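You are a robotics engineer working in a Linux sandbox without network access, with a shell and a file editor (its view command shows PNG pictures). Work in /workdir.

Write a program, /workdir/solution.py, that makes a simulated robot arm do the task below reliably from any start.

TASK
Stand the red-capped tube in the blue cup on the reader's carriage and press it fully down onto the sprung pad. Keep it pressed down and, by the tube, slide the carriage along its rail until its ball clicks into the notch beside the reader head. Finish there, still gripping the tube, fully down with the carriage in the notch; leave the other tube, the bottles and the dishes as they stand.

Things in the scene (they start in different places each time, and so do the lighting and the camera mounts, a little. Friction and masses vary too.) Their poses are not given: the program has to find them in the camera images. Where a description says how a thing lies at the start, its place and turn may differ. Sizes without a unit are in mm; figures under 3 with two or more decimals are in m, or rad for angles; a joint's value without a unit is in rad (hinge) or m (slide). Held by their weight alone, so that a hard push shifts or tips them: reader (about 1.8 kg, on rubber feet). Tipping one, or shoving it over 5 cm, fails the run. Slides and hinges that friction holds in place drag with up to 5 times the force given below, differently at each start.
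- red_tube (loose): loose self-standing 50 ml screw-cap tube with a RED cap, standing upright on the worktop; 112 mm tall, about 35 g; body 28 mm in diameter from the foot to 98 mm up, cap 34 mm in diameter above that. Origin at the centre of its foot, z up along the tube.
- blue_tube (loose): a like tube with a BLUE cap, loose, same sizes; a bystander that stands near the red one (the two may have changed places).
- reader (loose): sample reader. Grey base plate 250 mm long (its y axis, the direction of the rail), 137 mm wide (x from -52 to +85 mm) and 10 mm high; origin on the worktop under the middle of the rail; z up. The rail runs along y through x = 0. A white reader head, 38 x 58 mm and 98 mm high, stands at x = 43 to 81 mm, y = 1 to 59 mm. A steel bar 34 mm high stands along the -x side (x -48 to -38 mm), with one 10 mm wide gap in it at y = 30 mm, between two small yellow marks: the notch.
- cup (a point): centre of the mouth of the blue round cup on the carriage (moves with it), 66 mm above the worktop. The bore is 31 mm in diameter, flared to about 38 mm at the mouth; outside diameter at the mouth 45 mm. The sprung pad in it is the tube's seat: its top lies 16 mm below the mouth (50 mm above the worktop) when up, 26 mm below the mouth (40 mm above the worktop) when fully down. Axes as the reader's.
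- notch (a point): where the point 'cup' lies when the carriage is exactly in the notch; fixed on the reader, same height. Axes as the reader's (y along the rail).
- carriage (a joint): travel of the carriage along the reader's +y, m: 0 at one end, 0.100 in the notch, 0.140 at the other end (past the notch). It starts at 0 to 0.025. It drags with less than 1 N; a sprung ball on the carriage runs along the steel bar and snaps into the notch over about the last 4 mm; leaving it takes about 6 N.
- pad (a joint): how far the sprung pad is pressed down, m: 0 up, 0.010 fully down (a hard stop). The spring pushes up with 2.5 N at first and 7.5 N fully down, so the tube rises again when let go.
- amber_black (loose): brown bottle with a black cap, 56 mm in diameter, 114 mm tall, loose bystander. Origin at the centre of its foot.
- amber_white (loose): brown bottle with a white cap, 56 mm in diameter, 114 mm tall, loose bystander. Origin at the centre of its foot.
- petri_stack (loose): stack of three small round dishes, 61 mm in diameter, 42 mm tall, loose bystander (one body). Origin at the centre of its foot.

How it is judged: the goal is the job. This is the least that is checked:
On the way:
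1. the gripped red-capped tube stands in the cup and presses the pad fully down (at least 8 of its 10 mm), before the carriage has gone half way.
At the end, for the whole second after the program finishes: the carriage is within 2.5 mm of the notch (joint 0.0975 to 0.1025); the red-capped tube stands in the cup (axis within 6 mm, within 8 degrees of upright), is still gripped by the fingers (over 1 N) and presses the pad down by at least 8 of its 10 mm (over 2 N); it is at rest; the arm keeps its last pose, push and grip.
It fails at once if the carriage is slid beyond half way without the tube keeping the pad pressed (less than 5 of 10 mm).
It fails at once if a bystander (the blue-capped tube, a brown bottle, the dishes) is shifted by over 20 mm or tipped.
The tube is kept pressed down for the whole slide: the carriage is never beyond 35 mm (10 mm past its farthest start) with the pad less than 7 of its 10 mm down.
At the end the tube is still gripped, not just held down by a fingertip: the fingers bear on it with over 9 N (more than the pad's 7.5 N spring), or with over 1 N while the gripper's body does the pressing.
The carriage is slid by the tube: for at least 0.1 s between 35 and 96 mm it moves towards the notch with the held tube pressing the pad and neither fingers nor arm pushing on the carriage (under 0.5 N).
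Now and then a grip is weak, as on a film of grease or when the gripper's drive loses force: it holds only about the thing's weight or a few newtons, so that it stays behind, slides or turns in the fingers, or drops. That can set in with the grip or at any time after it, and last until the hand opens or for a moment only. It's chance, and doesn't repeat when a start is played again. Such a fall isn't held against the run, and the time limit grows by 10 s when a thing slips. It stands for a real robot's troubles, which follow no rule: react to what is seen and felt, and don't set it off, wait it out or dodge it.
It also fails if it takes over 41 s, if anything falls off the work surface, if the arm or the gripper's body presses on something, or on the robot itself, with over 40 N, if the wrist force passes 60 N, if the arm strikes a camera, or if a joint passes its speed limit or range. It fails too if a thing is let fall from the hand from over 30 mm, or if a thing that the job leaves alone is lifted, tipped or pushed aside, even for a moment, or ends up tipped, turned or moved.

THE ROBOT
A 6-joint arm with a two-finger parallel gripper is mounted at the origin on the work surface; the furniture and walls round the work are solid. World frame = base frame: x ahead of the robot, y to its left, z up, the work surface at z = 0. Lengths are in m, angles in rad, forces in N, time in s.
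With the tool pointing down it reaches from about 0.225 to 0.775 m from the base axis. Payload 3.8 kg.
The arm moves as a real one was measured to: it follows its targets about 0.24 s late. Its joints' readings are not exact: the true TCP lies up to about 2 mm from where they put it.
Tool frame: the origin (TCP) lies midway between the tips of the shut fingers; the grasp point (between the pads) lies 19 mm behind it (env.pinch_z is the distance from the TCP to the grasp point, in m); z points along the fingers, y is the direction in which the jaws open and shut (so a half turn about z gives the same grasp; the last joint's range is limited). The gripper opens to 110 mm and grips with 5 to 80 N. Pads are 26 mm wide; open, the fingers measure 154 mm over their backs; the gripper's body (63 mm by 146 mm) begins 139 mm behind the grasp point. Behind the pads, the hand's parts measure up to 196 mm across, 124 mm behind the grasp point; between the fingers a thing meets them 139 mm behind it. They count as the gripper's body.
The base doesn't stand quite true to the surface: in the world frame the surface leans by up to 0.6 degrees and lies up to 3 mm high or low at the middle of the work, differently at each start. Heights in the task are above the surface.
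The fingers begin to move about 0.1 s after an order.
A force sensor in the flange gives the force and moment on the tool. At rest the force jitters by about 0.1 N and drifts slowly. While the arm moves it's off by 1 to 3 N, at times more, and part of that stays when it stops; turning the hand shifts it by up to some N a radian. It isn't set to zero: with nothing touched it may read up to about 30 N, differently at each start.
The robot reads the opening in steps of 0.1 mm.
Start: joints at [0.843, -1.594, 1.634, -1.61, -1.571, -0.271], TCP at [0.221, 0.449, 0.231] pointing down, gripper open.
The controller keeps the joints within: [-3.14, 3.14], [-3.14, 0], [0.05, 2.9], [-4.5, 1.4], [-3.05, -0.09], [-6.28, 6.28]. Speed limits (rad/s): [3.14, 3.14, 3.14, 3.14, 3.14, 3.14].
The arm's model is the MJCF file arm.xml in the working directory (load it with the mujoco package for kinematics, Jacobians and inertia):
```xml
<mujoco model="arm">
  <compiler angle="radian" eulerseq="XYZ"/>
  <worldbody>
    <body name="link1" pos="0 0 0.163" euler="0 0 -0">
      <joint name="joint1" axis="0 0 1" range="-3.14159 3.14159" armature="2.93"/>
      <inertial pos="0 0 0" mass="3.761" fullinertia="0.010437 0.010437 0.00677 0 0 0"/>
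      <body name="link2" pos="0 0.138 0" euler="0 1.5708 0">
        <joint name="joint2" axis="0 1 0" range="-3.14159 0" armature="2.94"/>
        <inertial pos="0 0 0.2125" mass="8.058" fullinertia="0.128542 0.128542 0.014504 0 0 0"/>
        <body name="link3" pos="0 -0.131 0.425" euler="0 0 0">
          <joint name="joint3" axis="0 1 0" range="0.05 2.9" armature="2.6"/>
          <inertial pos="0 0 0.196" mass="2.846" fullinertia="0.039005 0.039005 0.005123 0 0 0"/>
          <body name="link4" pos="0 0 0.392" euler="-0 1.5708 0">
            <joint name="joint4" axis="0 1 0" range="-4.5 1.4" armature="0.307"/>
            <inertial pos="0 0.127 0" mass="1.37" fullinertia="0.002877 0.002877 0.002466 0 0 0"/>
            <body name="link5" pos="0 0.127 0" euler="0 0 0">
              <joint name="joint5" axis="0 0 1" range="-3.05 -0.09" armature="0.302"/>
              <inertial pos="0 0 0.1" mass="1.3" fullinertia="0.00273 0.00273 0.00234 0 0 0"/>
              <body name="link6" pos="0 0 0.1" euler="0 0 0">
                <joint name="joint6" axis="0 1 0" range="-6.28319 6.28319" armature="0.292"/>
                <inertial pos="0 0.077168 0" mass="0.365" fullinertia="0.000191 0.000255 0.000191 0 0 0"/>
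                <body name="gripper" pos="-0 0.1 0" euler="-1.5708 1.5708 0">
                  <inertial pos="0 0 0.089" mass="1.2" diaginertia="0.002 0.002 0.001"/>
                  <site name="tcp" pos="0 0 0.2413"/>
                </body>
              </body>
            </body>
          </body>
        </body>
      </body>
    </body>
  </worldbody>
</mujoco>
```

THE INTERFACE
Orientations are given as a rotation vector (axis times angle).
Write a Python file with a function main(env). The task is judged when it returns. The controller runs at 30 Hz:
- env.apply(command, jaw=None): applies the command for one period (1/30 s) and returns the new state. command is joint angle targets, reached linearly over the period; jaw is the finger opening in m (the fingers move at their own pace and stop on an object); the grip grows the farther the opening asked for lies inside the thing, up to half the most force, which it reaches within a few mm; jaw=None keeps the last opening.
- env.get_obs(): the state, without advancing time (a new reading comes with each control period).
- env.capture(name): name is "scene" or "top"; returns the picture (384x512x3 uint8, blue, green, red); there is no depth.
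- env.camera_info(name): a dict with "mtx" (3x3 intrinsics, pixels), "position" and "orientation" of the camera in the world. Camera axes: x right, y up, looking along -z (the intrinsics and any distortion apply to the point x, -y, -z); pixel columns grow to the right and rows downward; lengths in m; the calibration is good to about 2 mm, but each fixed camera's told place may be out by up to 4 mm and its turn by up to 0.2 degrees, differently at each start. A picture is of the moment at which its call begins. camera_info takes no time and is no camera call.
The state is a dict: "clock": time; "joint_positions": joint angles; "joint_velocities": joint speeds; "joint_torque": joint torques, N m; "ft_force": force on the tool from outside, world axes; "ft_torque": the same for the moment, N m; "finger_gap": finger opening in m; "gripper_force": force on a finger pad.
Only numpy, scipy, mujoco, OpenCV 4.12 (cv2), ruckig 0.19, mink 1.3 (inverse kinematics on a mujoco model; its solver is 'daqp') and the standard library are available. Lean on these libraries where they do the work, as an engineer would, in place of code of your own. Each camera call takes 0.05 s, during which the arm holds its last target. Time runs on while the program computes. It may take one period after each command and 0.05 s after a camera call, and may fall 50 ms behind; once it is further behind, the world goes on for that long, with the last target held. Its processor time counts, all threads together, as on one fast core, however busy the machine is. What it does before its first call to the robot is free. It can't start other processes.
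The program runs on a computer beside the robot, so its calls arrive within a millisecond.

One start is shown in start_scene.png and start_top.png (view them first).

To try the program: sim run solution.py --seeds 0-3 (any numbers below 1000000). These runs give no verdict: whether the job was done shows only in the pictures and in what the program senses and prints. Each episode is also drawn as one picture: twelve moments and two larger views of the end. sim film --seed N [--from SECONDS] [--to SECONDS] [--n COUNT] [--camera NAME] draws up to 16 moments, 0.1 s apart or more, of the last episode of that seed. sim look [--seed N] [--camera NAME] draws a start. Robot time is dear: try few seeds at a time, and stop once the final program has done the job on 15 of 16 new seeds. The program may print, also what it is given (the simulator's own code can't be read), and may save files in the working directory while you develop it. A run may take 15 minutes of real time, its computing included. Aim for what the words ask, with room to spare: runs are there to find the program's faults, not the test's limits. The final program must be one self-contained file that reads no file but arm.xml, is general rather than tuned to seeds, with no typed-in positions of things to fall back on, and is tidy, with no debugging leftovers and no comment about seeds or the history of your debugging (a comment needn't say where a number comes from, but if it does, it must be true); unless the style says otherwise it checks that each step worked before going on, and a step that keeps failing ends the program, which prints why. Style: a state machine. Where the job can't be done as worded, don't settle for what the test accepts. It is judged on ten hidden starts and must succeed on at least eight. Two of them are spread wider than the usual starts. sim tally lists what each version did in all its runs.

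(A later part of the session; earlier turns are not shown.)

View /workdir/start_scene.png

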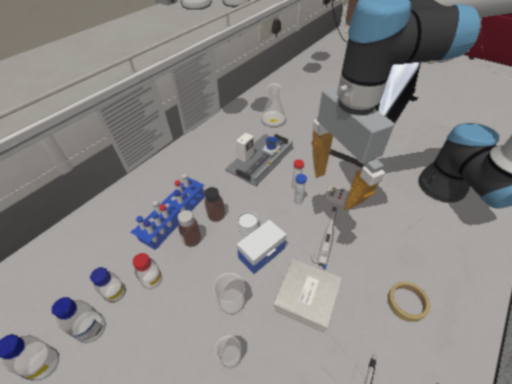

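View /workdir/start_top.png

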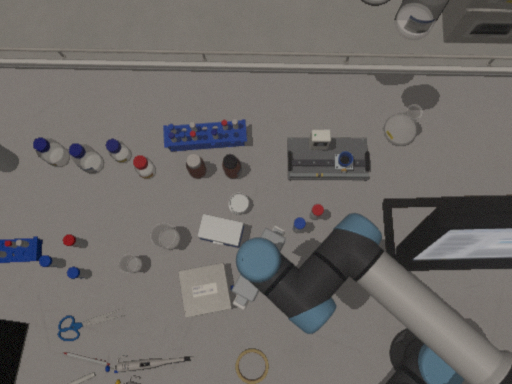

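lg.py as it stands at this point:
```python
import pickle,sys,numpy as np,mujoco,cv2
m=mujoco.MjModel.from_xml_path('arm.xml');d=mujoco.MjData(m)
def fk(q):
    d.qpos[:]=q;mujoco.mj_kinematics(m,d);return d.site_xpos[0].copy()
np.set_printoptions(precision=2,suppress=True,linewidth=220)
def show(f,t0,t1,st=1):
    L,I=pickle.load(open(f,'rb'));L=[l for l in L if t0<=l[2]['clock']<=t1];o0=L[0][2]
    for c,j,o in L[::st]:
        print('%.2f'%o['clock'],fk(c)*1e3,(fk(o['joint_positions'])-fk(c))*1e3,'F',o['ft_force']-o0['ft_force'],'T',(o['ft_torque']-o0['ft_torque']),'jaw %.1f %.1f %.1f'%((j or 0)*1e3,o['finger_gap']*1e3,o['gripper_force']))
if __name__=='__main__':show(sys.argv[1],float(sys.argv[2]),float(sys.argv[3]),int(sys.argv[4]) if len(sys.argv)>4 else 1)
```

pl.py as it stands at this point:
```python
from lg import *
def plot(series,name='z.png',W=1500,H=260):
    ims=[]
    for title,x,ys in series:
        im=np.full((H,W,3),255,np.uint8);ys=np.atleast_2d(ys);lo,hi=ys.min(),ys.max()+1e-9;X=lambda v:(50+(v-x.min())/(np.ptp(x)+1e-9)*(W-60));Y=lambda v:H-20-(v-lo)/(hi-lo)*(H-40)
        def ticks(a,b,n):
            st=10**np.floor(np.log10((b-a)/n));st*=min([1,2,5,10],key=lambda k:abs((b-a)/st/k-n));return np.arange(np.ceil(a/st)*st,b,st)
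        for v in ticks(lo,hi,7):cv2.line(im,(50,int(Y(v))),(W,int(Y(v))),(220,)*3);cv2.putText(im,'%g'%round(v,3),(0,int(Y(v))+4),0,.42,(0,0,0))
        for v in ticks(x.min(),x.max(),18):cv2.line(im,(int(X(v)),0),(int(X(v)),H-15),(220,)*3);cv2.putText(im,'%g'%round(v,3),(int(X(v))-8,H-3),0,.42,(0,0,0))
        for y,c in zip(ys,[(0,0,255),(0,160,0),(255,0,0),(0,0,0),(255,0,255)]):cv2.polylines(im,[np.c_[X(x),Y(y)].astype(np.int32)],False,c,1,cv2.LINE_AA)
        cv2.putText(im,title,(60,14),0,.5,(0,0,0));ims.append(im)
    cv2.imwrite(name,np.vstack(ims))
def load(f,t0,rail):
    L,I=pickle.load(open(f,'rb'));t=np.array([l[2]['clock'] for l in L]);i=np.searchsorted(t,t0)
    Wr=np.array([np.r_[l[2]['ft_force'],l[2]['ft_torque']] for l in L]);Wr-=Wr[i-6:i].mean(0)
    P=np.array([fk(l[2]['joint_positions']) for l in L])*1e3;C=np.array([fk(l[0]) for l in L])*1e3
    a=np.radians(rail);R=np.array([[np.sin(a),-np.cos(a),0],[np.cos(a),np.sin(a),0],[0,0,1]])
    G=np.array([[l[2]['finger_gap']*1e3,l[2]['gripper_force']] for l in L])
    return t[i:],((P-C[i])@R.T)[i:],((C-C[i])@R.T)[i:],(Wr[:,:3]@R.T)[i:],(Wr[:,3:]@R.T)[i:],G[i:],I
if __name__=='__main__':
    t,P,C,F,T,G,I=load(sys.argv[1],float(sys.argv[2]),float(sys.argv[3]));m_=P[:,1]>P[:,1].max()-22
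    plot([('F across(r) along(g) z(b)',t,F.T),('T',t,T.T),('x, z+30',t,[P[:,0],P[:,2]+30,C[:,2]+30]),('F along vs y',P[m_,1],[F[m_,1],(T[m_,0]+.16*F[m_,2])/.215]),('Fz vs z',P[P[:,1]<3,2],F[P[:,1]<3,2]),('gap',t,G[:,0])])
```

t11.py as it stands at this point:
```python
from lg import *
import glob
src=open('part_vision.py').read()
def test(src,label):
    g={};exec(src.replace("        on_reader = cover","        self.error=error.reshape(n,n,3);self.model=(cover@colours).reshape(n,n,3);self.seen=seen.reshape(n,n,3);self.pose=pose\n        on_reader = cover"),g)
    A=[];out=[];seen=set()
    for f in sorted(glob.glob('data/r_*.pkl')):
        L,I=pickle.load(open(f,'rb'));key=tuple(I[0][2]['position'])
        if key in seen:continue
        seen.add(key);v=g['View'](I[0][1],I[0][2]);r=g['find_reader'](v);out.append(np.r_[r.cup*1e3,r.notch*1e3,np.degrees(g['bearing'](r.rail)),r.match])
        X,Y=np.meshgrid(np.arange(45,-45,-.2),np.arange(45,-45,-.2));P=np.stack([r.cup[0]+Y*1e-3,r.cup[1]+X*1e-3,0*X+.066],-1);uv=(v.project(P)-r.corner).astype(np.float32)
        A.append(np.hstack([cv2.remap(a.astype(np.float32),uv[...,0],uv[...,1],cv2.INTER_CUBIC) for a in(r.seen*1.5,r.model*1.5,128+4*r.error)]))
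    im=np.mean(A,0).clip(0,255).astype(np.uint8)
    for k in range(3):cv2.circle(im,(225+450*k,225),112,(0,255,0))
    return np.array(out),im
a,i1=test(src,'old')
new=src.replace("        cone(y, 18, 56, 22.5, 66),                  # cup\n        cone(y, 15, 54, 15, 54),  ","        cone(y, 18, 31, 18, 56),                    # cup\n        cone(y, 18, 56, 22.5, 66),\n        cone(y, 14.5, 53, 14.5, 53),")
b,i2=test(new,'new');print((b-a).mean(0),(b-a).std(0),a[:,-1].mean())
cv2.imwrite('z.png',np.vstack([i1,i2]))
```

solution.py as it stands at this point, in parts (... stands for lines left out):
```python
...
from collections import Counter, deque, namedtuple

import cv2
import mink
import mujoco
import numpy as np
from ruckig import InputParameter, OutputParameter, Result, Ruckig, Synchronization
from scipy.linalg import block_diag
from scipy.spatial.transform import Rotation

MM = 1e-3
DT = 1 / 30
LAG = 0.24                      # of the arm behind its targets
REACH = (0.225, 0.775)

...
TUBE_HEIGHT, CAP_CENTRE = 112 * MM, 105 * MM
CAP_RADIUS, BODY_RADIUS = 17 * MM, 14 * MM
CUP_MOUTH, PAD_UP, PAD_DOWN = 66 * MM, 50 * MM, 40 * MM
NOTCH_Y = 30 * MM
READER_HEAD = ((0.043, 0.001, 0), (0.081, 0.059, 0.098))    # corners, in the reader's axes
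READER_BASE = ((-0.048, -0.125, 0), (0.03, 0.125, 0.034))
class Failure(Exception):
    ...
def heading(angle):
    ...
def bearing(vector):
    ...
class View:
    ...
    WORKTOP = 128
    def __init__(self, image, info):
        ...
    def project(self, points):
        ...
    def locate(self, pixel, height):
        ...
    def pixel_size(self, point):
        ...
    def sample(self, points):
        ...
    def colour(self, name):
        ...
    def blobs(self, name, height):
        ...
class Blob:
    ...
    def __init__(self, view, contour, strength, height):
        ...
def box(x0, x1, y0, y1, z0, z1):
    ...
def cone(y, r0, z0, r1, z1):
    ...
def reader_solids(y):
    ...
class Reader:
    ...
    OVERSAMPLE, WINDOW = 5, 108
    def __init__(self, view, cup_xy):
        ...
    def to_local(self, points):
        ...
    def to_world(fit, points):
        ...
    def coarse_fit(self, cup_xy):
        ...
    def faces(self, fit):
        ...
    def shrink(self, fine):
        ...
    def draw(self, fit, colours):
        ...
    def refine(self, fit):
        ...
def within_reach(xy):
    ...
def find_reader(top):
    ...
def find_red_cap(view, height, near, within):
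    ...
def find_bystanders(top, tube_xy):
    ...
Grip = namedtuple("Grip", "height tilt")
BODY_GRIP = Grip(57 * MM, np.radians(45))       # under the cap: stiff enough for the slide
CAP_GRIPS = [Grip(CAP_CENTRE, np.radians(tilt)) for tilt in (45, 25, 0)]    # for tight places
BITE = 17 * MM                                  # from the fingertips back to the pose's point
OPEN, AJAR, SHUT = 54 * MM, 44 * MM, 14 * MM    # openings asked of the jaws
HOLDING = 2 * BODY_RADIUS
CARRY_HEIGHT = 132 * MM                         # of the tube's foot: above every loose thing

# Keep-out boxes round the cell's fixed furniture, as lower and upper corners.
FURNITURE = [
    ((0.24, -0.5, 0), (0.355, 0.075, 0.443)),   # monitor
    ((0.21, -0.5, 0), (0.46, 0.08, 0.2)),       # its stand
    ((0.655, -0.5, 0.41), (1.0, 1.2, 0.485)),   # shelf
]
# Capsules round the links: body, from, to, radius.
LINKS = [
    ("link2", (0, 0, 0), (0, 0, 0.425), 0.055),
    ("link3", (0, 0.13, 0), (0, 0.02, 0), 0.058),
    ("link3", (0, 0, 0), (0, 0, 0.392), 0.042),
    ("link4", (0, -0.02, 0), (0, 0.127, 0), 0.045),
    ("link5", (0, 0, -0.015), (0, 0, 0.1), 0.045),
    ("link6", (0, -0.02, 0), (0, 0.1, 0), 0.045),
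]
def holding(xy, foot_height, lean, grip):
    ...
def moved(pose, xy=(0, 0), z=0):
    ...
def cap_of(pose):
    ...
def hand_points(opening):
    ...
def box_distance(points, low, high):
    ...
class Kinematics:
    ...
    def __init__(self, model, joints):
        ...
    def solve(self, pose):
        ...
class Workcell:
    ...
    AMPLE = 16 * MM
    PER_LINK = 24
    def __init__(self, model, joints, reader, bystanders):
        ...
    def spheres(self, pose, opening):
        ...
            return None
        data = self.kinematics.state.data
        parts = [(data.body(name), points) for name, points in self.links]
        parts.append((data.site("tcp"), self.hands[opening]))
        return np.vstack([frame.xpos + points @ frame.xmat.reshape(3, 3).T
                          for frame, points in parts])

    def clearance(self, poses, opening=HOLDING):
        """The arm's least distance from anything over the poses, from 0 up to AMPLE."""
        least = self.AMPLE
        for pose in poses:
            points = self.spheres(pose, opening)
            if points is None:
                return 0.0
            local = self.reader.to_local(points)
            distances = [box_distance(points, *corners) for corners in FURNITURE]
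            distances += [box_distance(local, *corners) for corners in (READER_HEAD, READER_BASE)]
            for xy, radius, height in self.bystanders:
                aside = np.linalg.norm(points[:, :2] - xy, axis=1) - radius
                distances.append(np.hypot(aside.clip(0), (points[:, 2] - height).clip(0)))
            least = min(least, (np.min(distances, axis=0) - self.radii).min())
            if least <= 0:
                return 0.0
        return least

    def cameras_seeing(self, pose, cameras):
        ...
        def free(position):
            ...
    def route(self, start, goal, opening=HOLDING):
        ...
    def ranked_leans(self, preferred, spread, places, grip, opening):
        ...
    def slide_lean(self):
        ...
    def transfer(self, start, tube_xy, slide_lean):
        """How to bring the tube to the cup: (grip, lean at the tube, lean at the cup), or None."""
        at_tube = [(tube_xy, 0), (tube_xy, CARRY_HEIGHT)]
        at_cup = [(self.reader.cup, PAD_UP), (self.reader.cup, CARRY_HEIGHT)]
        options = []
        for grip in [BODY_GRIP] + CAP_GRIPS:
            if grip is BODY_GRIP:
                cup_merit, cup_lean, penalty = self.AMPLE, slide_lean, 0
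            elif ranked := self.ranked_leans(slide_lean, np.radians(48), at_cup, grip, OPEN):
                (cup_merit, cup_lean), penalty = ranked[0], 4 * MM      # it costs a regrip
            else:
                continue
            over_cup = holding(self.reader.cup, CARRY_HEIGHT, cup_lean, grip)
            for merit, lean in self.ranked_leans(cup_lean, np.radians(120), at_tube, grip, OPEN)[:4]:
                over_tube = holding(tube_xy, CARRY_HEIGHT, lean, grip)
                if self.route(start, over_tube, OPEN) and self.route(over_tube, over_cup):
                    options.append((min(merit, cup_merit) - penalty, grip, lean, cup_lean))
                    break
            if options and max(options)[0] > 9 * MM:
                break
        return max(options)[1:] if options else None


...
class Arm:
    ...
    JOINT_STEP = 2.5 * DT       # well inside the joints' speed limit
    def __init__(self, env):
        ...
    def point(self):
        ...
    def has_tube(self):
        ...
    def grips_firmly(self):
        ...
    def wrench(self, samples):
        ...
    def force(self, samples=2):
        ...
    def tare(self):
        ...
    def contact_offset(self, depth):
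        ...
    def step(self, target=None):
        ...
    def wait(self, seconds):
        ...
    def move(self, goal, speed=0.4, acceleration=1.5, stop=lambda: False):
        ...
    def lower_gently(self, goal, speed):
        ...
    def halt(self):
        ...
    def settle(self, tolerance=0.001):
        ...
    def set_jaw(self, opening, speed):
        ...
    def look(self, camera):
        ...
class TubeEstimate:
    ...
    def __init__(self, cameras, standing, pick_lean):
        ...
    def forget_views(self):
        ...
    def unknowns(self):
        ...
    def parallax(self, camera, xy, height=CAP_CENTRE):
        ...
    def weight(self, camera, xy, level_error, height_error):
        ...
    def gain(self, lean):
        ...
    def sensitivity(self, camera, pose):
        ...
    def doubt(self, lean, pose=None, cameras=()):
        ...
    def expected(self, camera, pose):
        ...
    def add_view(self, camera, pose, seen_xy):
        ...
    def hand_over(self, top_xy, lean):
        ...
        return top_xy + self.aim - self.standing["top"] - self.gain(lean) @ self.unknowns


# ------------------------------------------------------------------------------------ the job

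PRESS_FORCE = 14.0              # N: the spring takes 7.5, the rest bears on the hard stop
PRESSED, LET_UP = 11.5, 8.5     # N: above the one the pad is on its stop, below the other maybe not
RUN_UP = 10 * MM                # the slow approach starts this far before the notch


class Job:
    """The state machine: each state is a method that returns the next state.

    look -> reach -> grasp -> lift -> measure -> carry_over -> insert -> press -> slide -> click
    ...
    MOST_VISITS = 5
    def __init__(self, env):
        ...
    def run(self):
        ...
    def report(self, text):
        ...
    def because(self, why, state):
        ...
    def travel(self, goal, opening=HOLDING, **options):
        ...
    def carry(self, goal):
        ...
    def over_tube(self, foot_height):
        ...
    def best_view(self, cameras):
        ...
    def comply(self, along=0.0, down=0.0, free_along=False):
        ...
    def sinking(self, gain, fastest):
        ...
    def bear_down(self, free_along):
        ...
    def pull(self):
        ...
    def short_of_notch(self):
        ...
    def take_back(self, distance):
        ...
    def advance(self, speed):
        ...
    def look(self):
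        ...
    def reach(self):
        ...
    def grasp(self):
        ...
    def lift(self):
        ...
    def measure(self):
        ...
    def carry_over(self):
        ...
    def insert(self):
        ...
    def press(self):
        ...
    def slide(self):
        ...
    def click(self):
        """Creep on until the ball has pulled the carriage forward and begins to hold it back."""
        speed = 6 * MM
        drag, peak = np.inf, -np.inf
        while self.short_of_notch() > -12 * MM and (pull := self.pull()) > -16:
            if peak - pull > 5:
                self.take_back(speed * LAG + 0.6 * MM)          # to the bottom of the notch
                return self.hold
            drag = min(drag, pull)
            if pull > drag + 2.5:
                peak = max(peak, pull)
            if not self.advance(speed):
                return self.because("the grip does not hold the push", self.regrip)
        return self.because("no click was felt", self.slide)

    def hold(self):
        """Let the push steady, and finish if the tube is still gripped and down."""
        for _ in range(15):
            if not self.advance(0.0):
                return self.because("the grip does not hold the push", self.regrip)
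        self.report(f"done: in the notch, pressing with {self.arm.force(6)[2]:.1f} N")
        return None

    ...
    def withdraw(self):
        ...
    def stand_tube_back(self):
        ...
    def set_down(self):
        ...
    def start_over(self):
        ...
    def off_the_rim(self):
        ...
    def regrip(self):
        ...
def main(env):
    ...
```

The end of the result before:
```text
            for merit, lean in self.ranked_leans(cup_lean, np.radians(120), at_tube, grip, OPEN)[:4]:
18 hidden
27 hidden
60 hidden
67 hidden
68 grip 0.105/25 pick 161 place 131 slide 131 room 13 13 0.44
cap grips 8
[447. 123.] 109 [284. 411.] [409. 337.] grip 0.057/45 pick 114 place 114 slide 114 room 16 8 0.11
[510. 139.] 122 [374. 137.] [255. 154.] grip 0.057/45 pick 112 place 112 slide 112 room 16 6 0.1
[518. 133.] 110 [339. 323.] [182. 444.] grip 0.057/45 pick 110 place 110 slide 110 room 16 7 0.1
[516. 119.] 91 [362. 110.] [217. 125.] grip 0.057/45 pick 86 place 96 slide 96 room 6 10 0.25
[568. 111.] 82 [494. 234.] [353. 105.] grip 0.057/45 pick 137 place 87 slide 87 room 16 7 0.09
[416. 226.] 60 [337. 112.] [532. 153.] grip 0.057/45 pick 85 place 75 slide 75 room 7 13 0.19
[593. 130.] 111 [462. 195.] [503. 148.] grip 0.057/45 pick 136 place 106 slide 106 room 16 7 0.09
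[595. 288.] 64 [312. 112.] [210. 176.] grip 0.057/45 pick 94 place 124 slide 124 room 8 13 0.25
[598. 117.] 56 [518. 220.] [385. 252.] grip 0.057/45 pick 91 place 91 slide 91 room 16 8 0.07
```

```bash
cd /workdir; python - <<'E'
s=open('solution.py').read()
s=s.replace('''            for merit, lean in self.ranked_leans(cup_lean, np.radians(120), at_tube, grip, OPEN)[:4]:
''','''            leans = self.ranked_leans(cup_lean, np.radians(120), at_tube, grip, OPEN)
            for merit, lean in leans[:4]:
''')
s=s.replace('''# Capsules round the links: body, from, to, radius.
LINKS = [
''','''# Capsules round the links: body, from, to, radius. The last three are the wrist.
LINKS = [
    ("link1", (0, 0, -0.163), (0, 0, 0.02), 0.075),
''')
s=s.replace('''            least = min(least, (np.min(distances, axis=0) - self.radii).min())
''','''            least = min(least, (np.min(distances, axis=0) - self.radii).min(),
                        self.own_clearance(points))
''')
s=s.replace('''    def clearance(self, poses''','''    def own_clearance(self, points):
        """How near the wrist and the hand come to the base and the upper arm."""
        inner, outer = slice(2 * self.PER_LINK), slice((len(LINKS) - 3) * self.PER_LINK, None)
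        gaps = cdist(points[outer], points[inner]) - self.radii[inner]
        return (gaps.min(axis=1) - self.radii[outer]).min()

    def clearance(self, poses''')
s=s.replace("from scipy.spatial.transform","from scipy.spatial.distance import cdist\nfrom scipy.spatial.transform")
open('solution.py','w').write(s)
E
export OMP_NUM_THREADS=1; python t12.py real > a.txt & python t12.py wide > b.txt; wait; cat a.txt; wc -l b.txt; grep NO b.txt
cat > inj_weak.py <<'E'

_st={'t0':None,'done':False}
_rep=Job.report
def _r(s,text):
    _rep(s,text)
    if text==TRIG and _st['t0'] is None:_st['t0']=s.arm.obs['clock']+DELAY
Job.report=_r
_ap=_Log.apply
def _a(s,c,jaw=None):
    t=s.e.get_obs()['clock']
    if _st['t0'] and t>_st['t0'] and not _st['done']:
        if t>_st['t0']+DUR or jaw>.036:_st['done']=True
        else:jaw=max(jaw,GAP)
    return _ap(s,c,jaw)
_Log.apply=_a
E
(cat solution.py logwrap.py; echo "TRIG,DELAY,DUR,GAP='click',1.2,99,.0279"; cat inj_weak.py) > try_a.py
(cat solution.py logwrap.py; echo "TRIG,DELAY,DUR,GAP='carry_over',0.1,99,.0286"; cat inj_weak.py) > try_b.py
sim run try_a.py --seeds 14; sim run try_b.py --seeds 16
```

```text
18 hidden
27 hidden
60 hidden
67 hidden
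68 grip 0.105/25 pick 161 place 131 slide 131 room 13 13 0.48
cap grips 8
9 b.txt
seed 14: ran (26.97 s, 0.32 s of it while the program computed)
  peaks (forces smoothed over 0.04 s; joint_speed as a share of its limit): {'wrist_N': 18.14, 'joint_speed': 0.39}
  printed:
      0.0 s  look
      0.9 s  reach
      4.3 s  grasp
      5.4 s  lift
      6.7 s  measure
      8.2 s  carry_over
      9.3 s  insert
     12.8 s  press
     14.8 s  slide
     17.0 s  click
     18.4 s    the grip does not hold the push
     18.4 s  regrip
     20.9 s  press
     23.2 s  slide
     23.6 s  click
     25.2 s  hold
     25.7 s  done: in the notch, pressing with 13.4 N
    LOG data/r_23396932479.pkl
seed 14 drawn, picture: /workdir/pics/film_25_14.png
1 run
seed 16: ran (21.91 s, 0.31 s of it while the program computed)
  peaks (forces smoothed over 0.04 s; joint_speed as a share of its limit): {'wrist_N': 18.28, 'joint_speed': 0.29}
  printed:
      0.0 s  look
      0.9 s  reach
      4.1 s  grasp
      5.3 s  lift
      6.5 s  measure
      7.6 s  carry_over
      8.5 s  insert
     11.9 s  press
     11.9 s    the grip does not hold the push
     11.9 s  regrip
     13.8 s  press
     15.9 s  slide
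     18.1 s  click
     20.1 s  hold
     20.6 s  done: in the notch, pressing with 13.8 N
    LOG data/r_23436818939.pkl
seed 16 drawn, picture: /workdir/pics/film_26_16.png
1 run
```

```bash
cd /workdir; python - <<'E'
from pl import *
exec(open('solution.py').read())
f='data/r_23396932479.pkl';L,I=pickle.load(open(f,'rb'));r=find_reader(View(I[0][1],I[0][2]));print(r.to_notch)
t,P,C,F,T,G,I=load(f,10.8,np.degrees(bearing(r.rail)));k=P[:,1]>P[:,1].max()-22
plot([('F across(r) along(g) z(b)',t,F.T),('z',t,[P[:,2],C[:,2]]),('y',t[k],[P[k,1],C[k,1]]),('F along vs y',P[k,1],F[k,1]),('gap, force',t,G.T)])
E
sim film --seed 16 --from 7.4 --to 14 --n 12
```

View /workdir/z.png

```text
0.08466688417718801
picture: /workdir/pics/part_0_16.png
```

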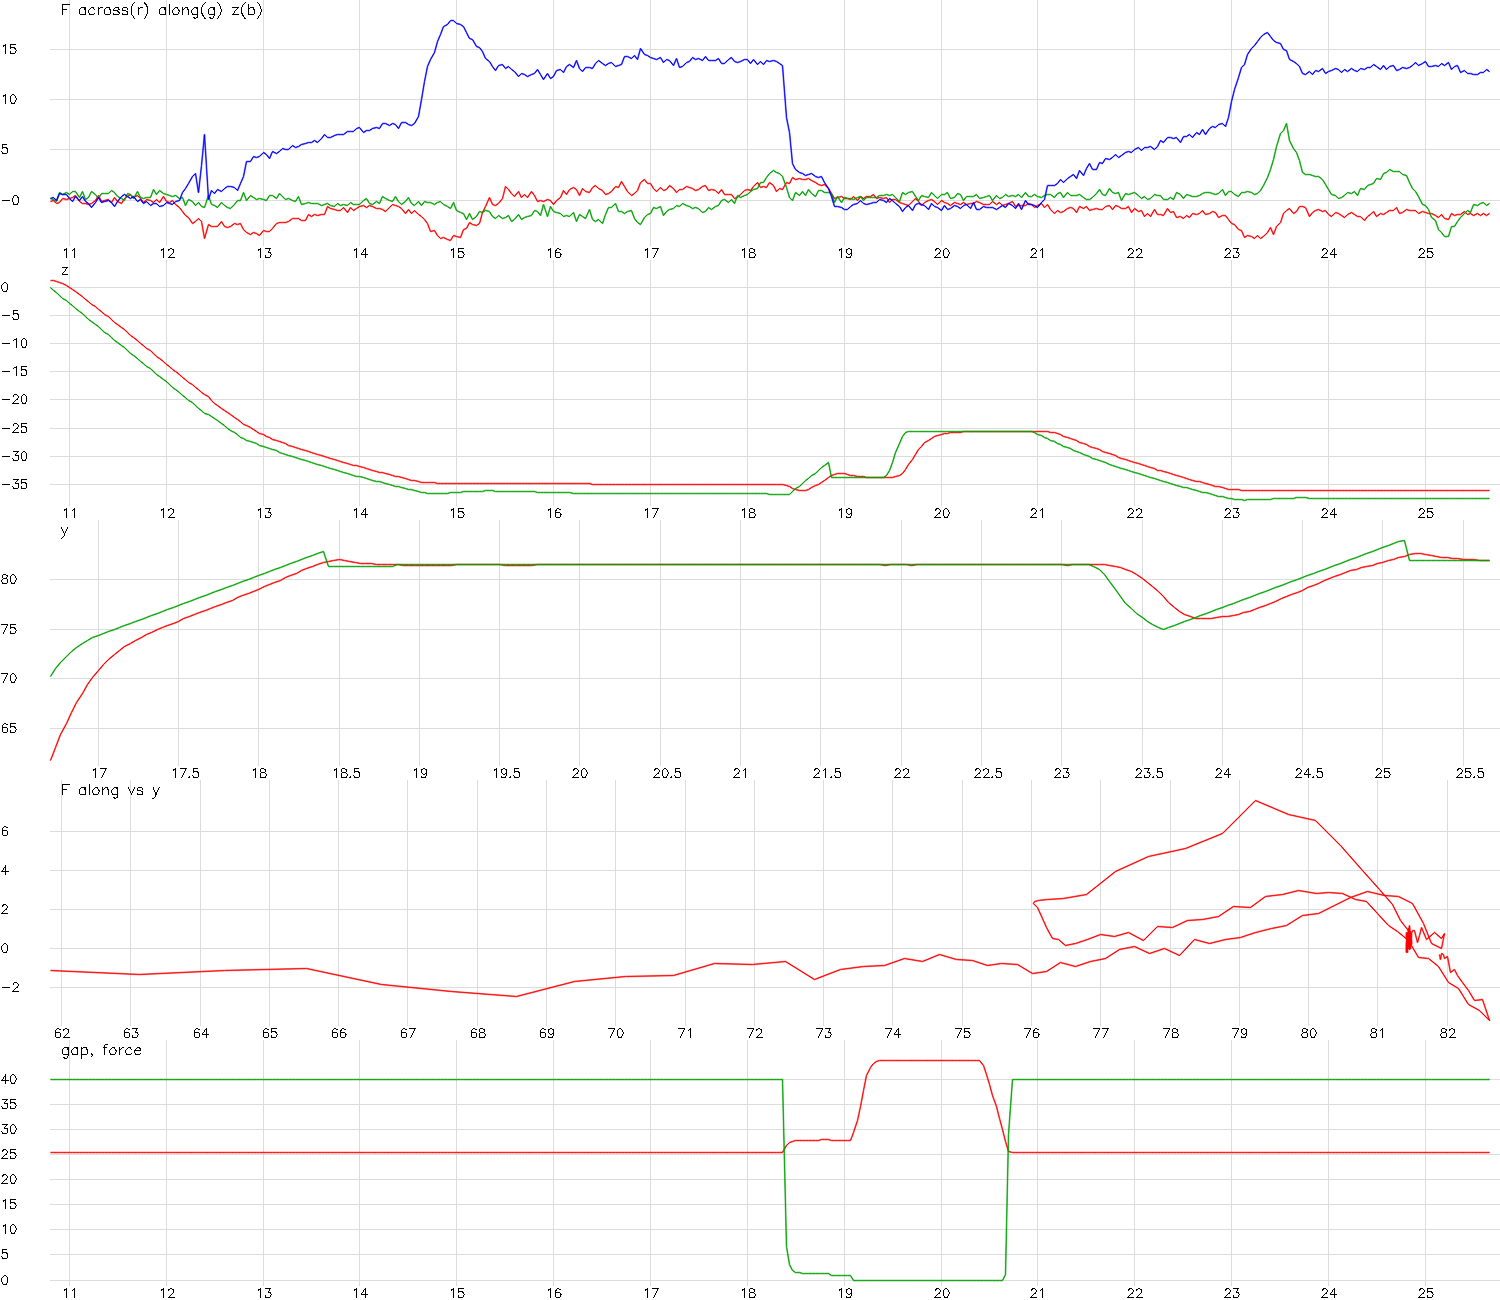

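```bash
cd /workdir; sed -i 's/^RUN_UP = 10 \* MM/RUN_UP = 12 * MM/; s/if pull > drag + 2.5:/if pull > drag + 2.2:/' solution.py
cat > inj_cal.py <<'E'

def measure(s):
    np.set_printoptions(precision=2,suppress=True);a=s.arm
    print('standing',s.tube.standing['top']*1e3,'aim',s.tube.aim*1e3,np.degrees(s.tube.pick_lean),'cup',s.reader.cup*1e3)
    for xy,z in(((.38,.34),.132),((.38,.22),.132),((.54,.22),.132),((.54,.34),.132),((.38,.34),.22)):
        p=holding(xy,z,np.radians(135),BODY_GRIP);s.carry(p);a.settle(.002);p=np.r_[a.point,p[3:]]
        c=find_red_cap(a.look('top'),cap_of(p)[2],p[:2],.03);print(xy,z,None if c is None else (c-p[:2])*1e3)
Job.measure=measure
E
cat solution.py logwrap.py inj_cal.py > try_c.py; sim run try_c.py --seeds 6,9 | grep -v " s  "
```

View /workdir/pics/part_0_16.png

```text
seed 6: ran (14.62 s, 0.37 s of it while the program computed)
  peaks (forces smoothed over 0.04 s; joint_speed as a share of its limit): {'wrist_N': 1.74, 'joint_speed': 0.35}
  printed:
    standing [354.67 319.97] aim [355.58 319.27] 105.52753432363674 cup [465.65 327.56]
    (0.38, 0.34) 0.132 [-1.62  0.12]
    (0.38, 0.22) 0.132 [-1.45 -0.53]
    (0.54, 0.22) 0.132 [-0.58 -0.34]
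    (0.54, 0.34) 0.132 [-0.69  0.31]
    (0.38, 0.34) 0.22 [-1.69  0.27]
    LOG data/r_23511611283.pkl
seed 9: ran (14.3 s, 0.42 s of it while the program computed)
  peaks (forces smoothed over 0.04 s; joint_speed as a share of its limit): {'wrist_N': 1.74, 'joint_speed': 0.38}
  printed:
    standing [344.21 351.37] aim [340.06 350.64] 128.92019324192862 cup [485.16 197.56]
    (0.38, 0.34) 0.132 [4.16 0.36]
    (0.38, 0.22) 0.132 [3.75 0.12]
    (0.54, 0.22) 0.132 [ 3.87 -0.21]
    (0.54, 0.34) 0.132 [4.54 0.46]
    (0.38, 0.34) 0.22 [4.06 0.17]
    LOG data/r_23510261951.pkl
seed 6 drawn, picture: /workdir/pics/film_28_6.png
seed 9 drawn, picture: /workdir/pics/film_28_9.png
2 run
```

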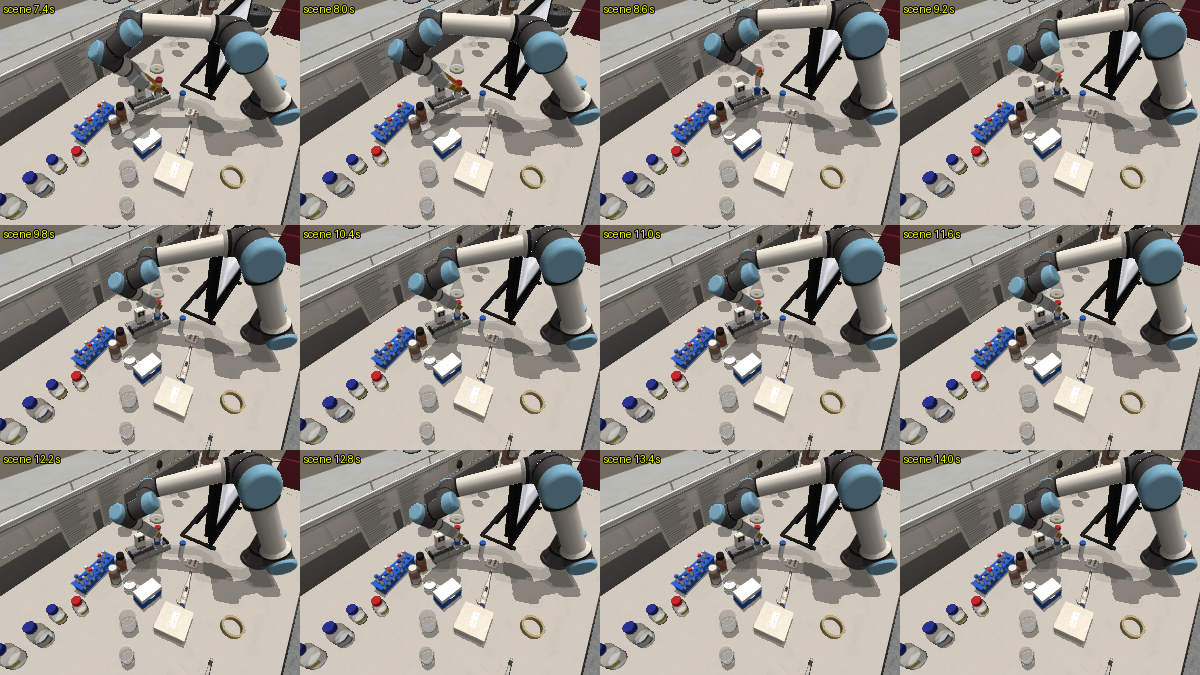

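```bash
cd /workdir; cat > t13.py <<'E'
# external torque on joints 1-3 that the wrist sensor does not explain
from lg import *
import glob
from scipy.ndimage import uniform_filter1d as U
for f in sorted(glob.glob('data/r_*.pkl')):
    L,_=pickle.load(open(f,'rb'));t=np.array([l[2]['clock'] for l in L]);Q=np.array([l[2]['joint_positions'] for l in L]);V=np.array([l[2]['joint_velocities'] for l in L]);T=np.array([l[2]['joint_torque'] for l in L]);F=np.array([l[2]['ft_force'] for l in L])
    A=np.gradient(V,t,axis=0);R=[];m.opt.disableflags|=mujoco.mjtDisableBit.mjDSBL_CONSTRAINT;J=np.zeros((3,6));X=[]
    for q,v,a,tau,ff in zip(Q,V,A,T,F):
        d.qpos[:]=q;d.qvel[:]=v;d.qacc[:]=a;mujoco.mj_inverse(m,d);mujoco.mj_jacSite(m,d,J,None,0);R.append((tau-d.qfrc_inverse+J.T@ff)[1:3]);X.append(np.r_[J[:,1],J[:,2],v[1:3]])
    R=np.array(R);X=np.c_[X,np.ones(len(X))];R=U(R-X@np.linalg.lstsq(X,R,rcond=None)[0],5,axis=0);i=np.abs(R).max(1).argmax()
    print(f[-9:-4],'%.1f@%.1fs'%(np.abs(R).max(),t[i]),end='  ')
E
python t13.py
python - <<'E'
s=open('/workdir/solution.py').read()
s=s.replace('''        self.report(f"done: in the notch, pressing with {self.arm.force(6)[2]:.1f} N")
''','''        self.report(f"done: clicked in {abs(self.short_of_notch()) / MM:.1f} mm from where the "
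                    f"camera put the notch, pressing with {self.arm.force(6)[2]:.1f} N, "
                    f"gripping with {self.arm.obs['gripper_force']:.0f} N")
''')
open('/workdir/solution.py','w').write(s)
E
echo; sim run solution.py --seeds 100-107 > o1.txt; cat > brief.py <<'E'
import sys,re
for blk in re.split(r'(?m)^(?=seed \d+:)',open(sys.argv[1]).read())[1:]:
    l=blk.splitlines();print(l[0],re.search(r'\{.*\}',blk).group())
    for x in l[3:]:
        if re.match(r'\s+[\d.]+ s    ',x) or 'done' in x or 'Giving' in x or 'Error' in x:print('     ',x.strip())
E
python brief.py o1.txt; grep drawn o1.txt
```

```text
48109 10.7@19.1s  63458 2.6@2.7s  46908 2.4@6.7s  69589 1.9@1.8s  42632 1.9@2.6s  44765 2.0@0.1s  07844 3.1@9.7s  66820 3.0@6.7s  11993 2.3@8.8s  16123 3.0@8.7s  49017 2.9@6.6s  83154 5.0@15.2s  68055 2.9@2.7s  43819 2.5@2.2s  27911 1.8@1.8s  38220 2.1@2.4s  33305 2.8@8.1s  22192 2.8@2.7s  17064 2.7@2.5s  33569 2.5@2.5s  32400 2.5@8.0s  32479 2.3@7.0s  18939 2.7@2.6s  61951 2.1@2.2s  11283 2.0@2.4s  
seed 100: ran (21.01 s, 0.33 s of it while the program computed) {'wrist_N': 16.96, 'joint_speed': 0.27}
      19.7 s  done: clicked in 1.5 mm from where the camera put the notch, pressing with 14.1 N, gripping with 40 N
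seed 101: ran (20.15 s, 0.33 s of it while the program computed) {'wrist_N': 18.66, 'joint_speed': 0.29}
      18.9 s  done: clicked in 0.1 mm from where the camera put the notch, pressing with 13.7 N, gripping with 40 N
seed 102: ran (20.37 s, 0.3 s of it while the program computed) {'wrist_N': 16.91, 'joint_speed': 0.38}
      19.1 s  done: clicked in 0.8 mm from where the camera put the notch, pressing with 13.7 N, gripping with 40 N
seed 103: ran (26.69 s, 0.28 s of it while the program computed) {'wrist_N': 19.08, 'joint_speed': 0.3}
      5.6 s    the grip is weak
      7.5 s    the grip has weakened
      25.4 s  done: clicked in 0.8 mm from where the camera put the notch, pressing with 13.9 N, gripping with 40 N
seed 104: ran (21.71 s, 0.33 s of it while the program computed) {'wrist_N': 15.91, 'joint_speed': 0.41}
      5.6 s    the grip is weak
      20.4 s  done: clicked in 0.9 mm from where the camera put the notch, pressing with 13.9 N, gripping with 40 N
seed 105: ran (22.59 s, 0.42 s of it while the program computed) {'wrist_N': 16.75, 'joint_speed': 0.26}
      21.3 s  done: clicked in 0.1 mm from where the camera put the notch, pressing with 13.6 N, gripping with 40 N
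seed 106: ran (21.33 s, 0.38 s of it while the program computed) {'wrist_N': 17.02, 'joint_speed': 0.51}
      20.0 s  done: clicked in 1.6 mm from where the camera put the notch, pressing with 13.9 N, gripping with 40 N
seed 107: ran (20.67 s, 0.32 s of it while the program computed) {'wrist_N': 15.94, 'joint_speed': 0.36}
      19.4 s  done: clicked in 0.3 mm from where the camera put the notch, pressing with 13.9 N, gripping with 40 N
seed 100 drawn, picture: /workdir/pics/film_36_100.png
seed 101 drawn, picture: /workdir/pics/film_36_101.png
seed 102 drawn, picture: /workdir/pics/film_36_102.png
seed 103 drawn, picture: /workdir/pics/film_36_103.png
seed 104 drawn, picture: /workdir/pics/film_36_104.png
seed 105 drawn, picture: /workdir/pics/film_36_105.png
seed 106 drawn, picture: /workdir/pics/film_36_106.png
seed 107 drawn, picture: /workdir/pics/film_36_107.png
```

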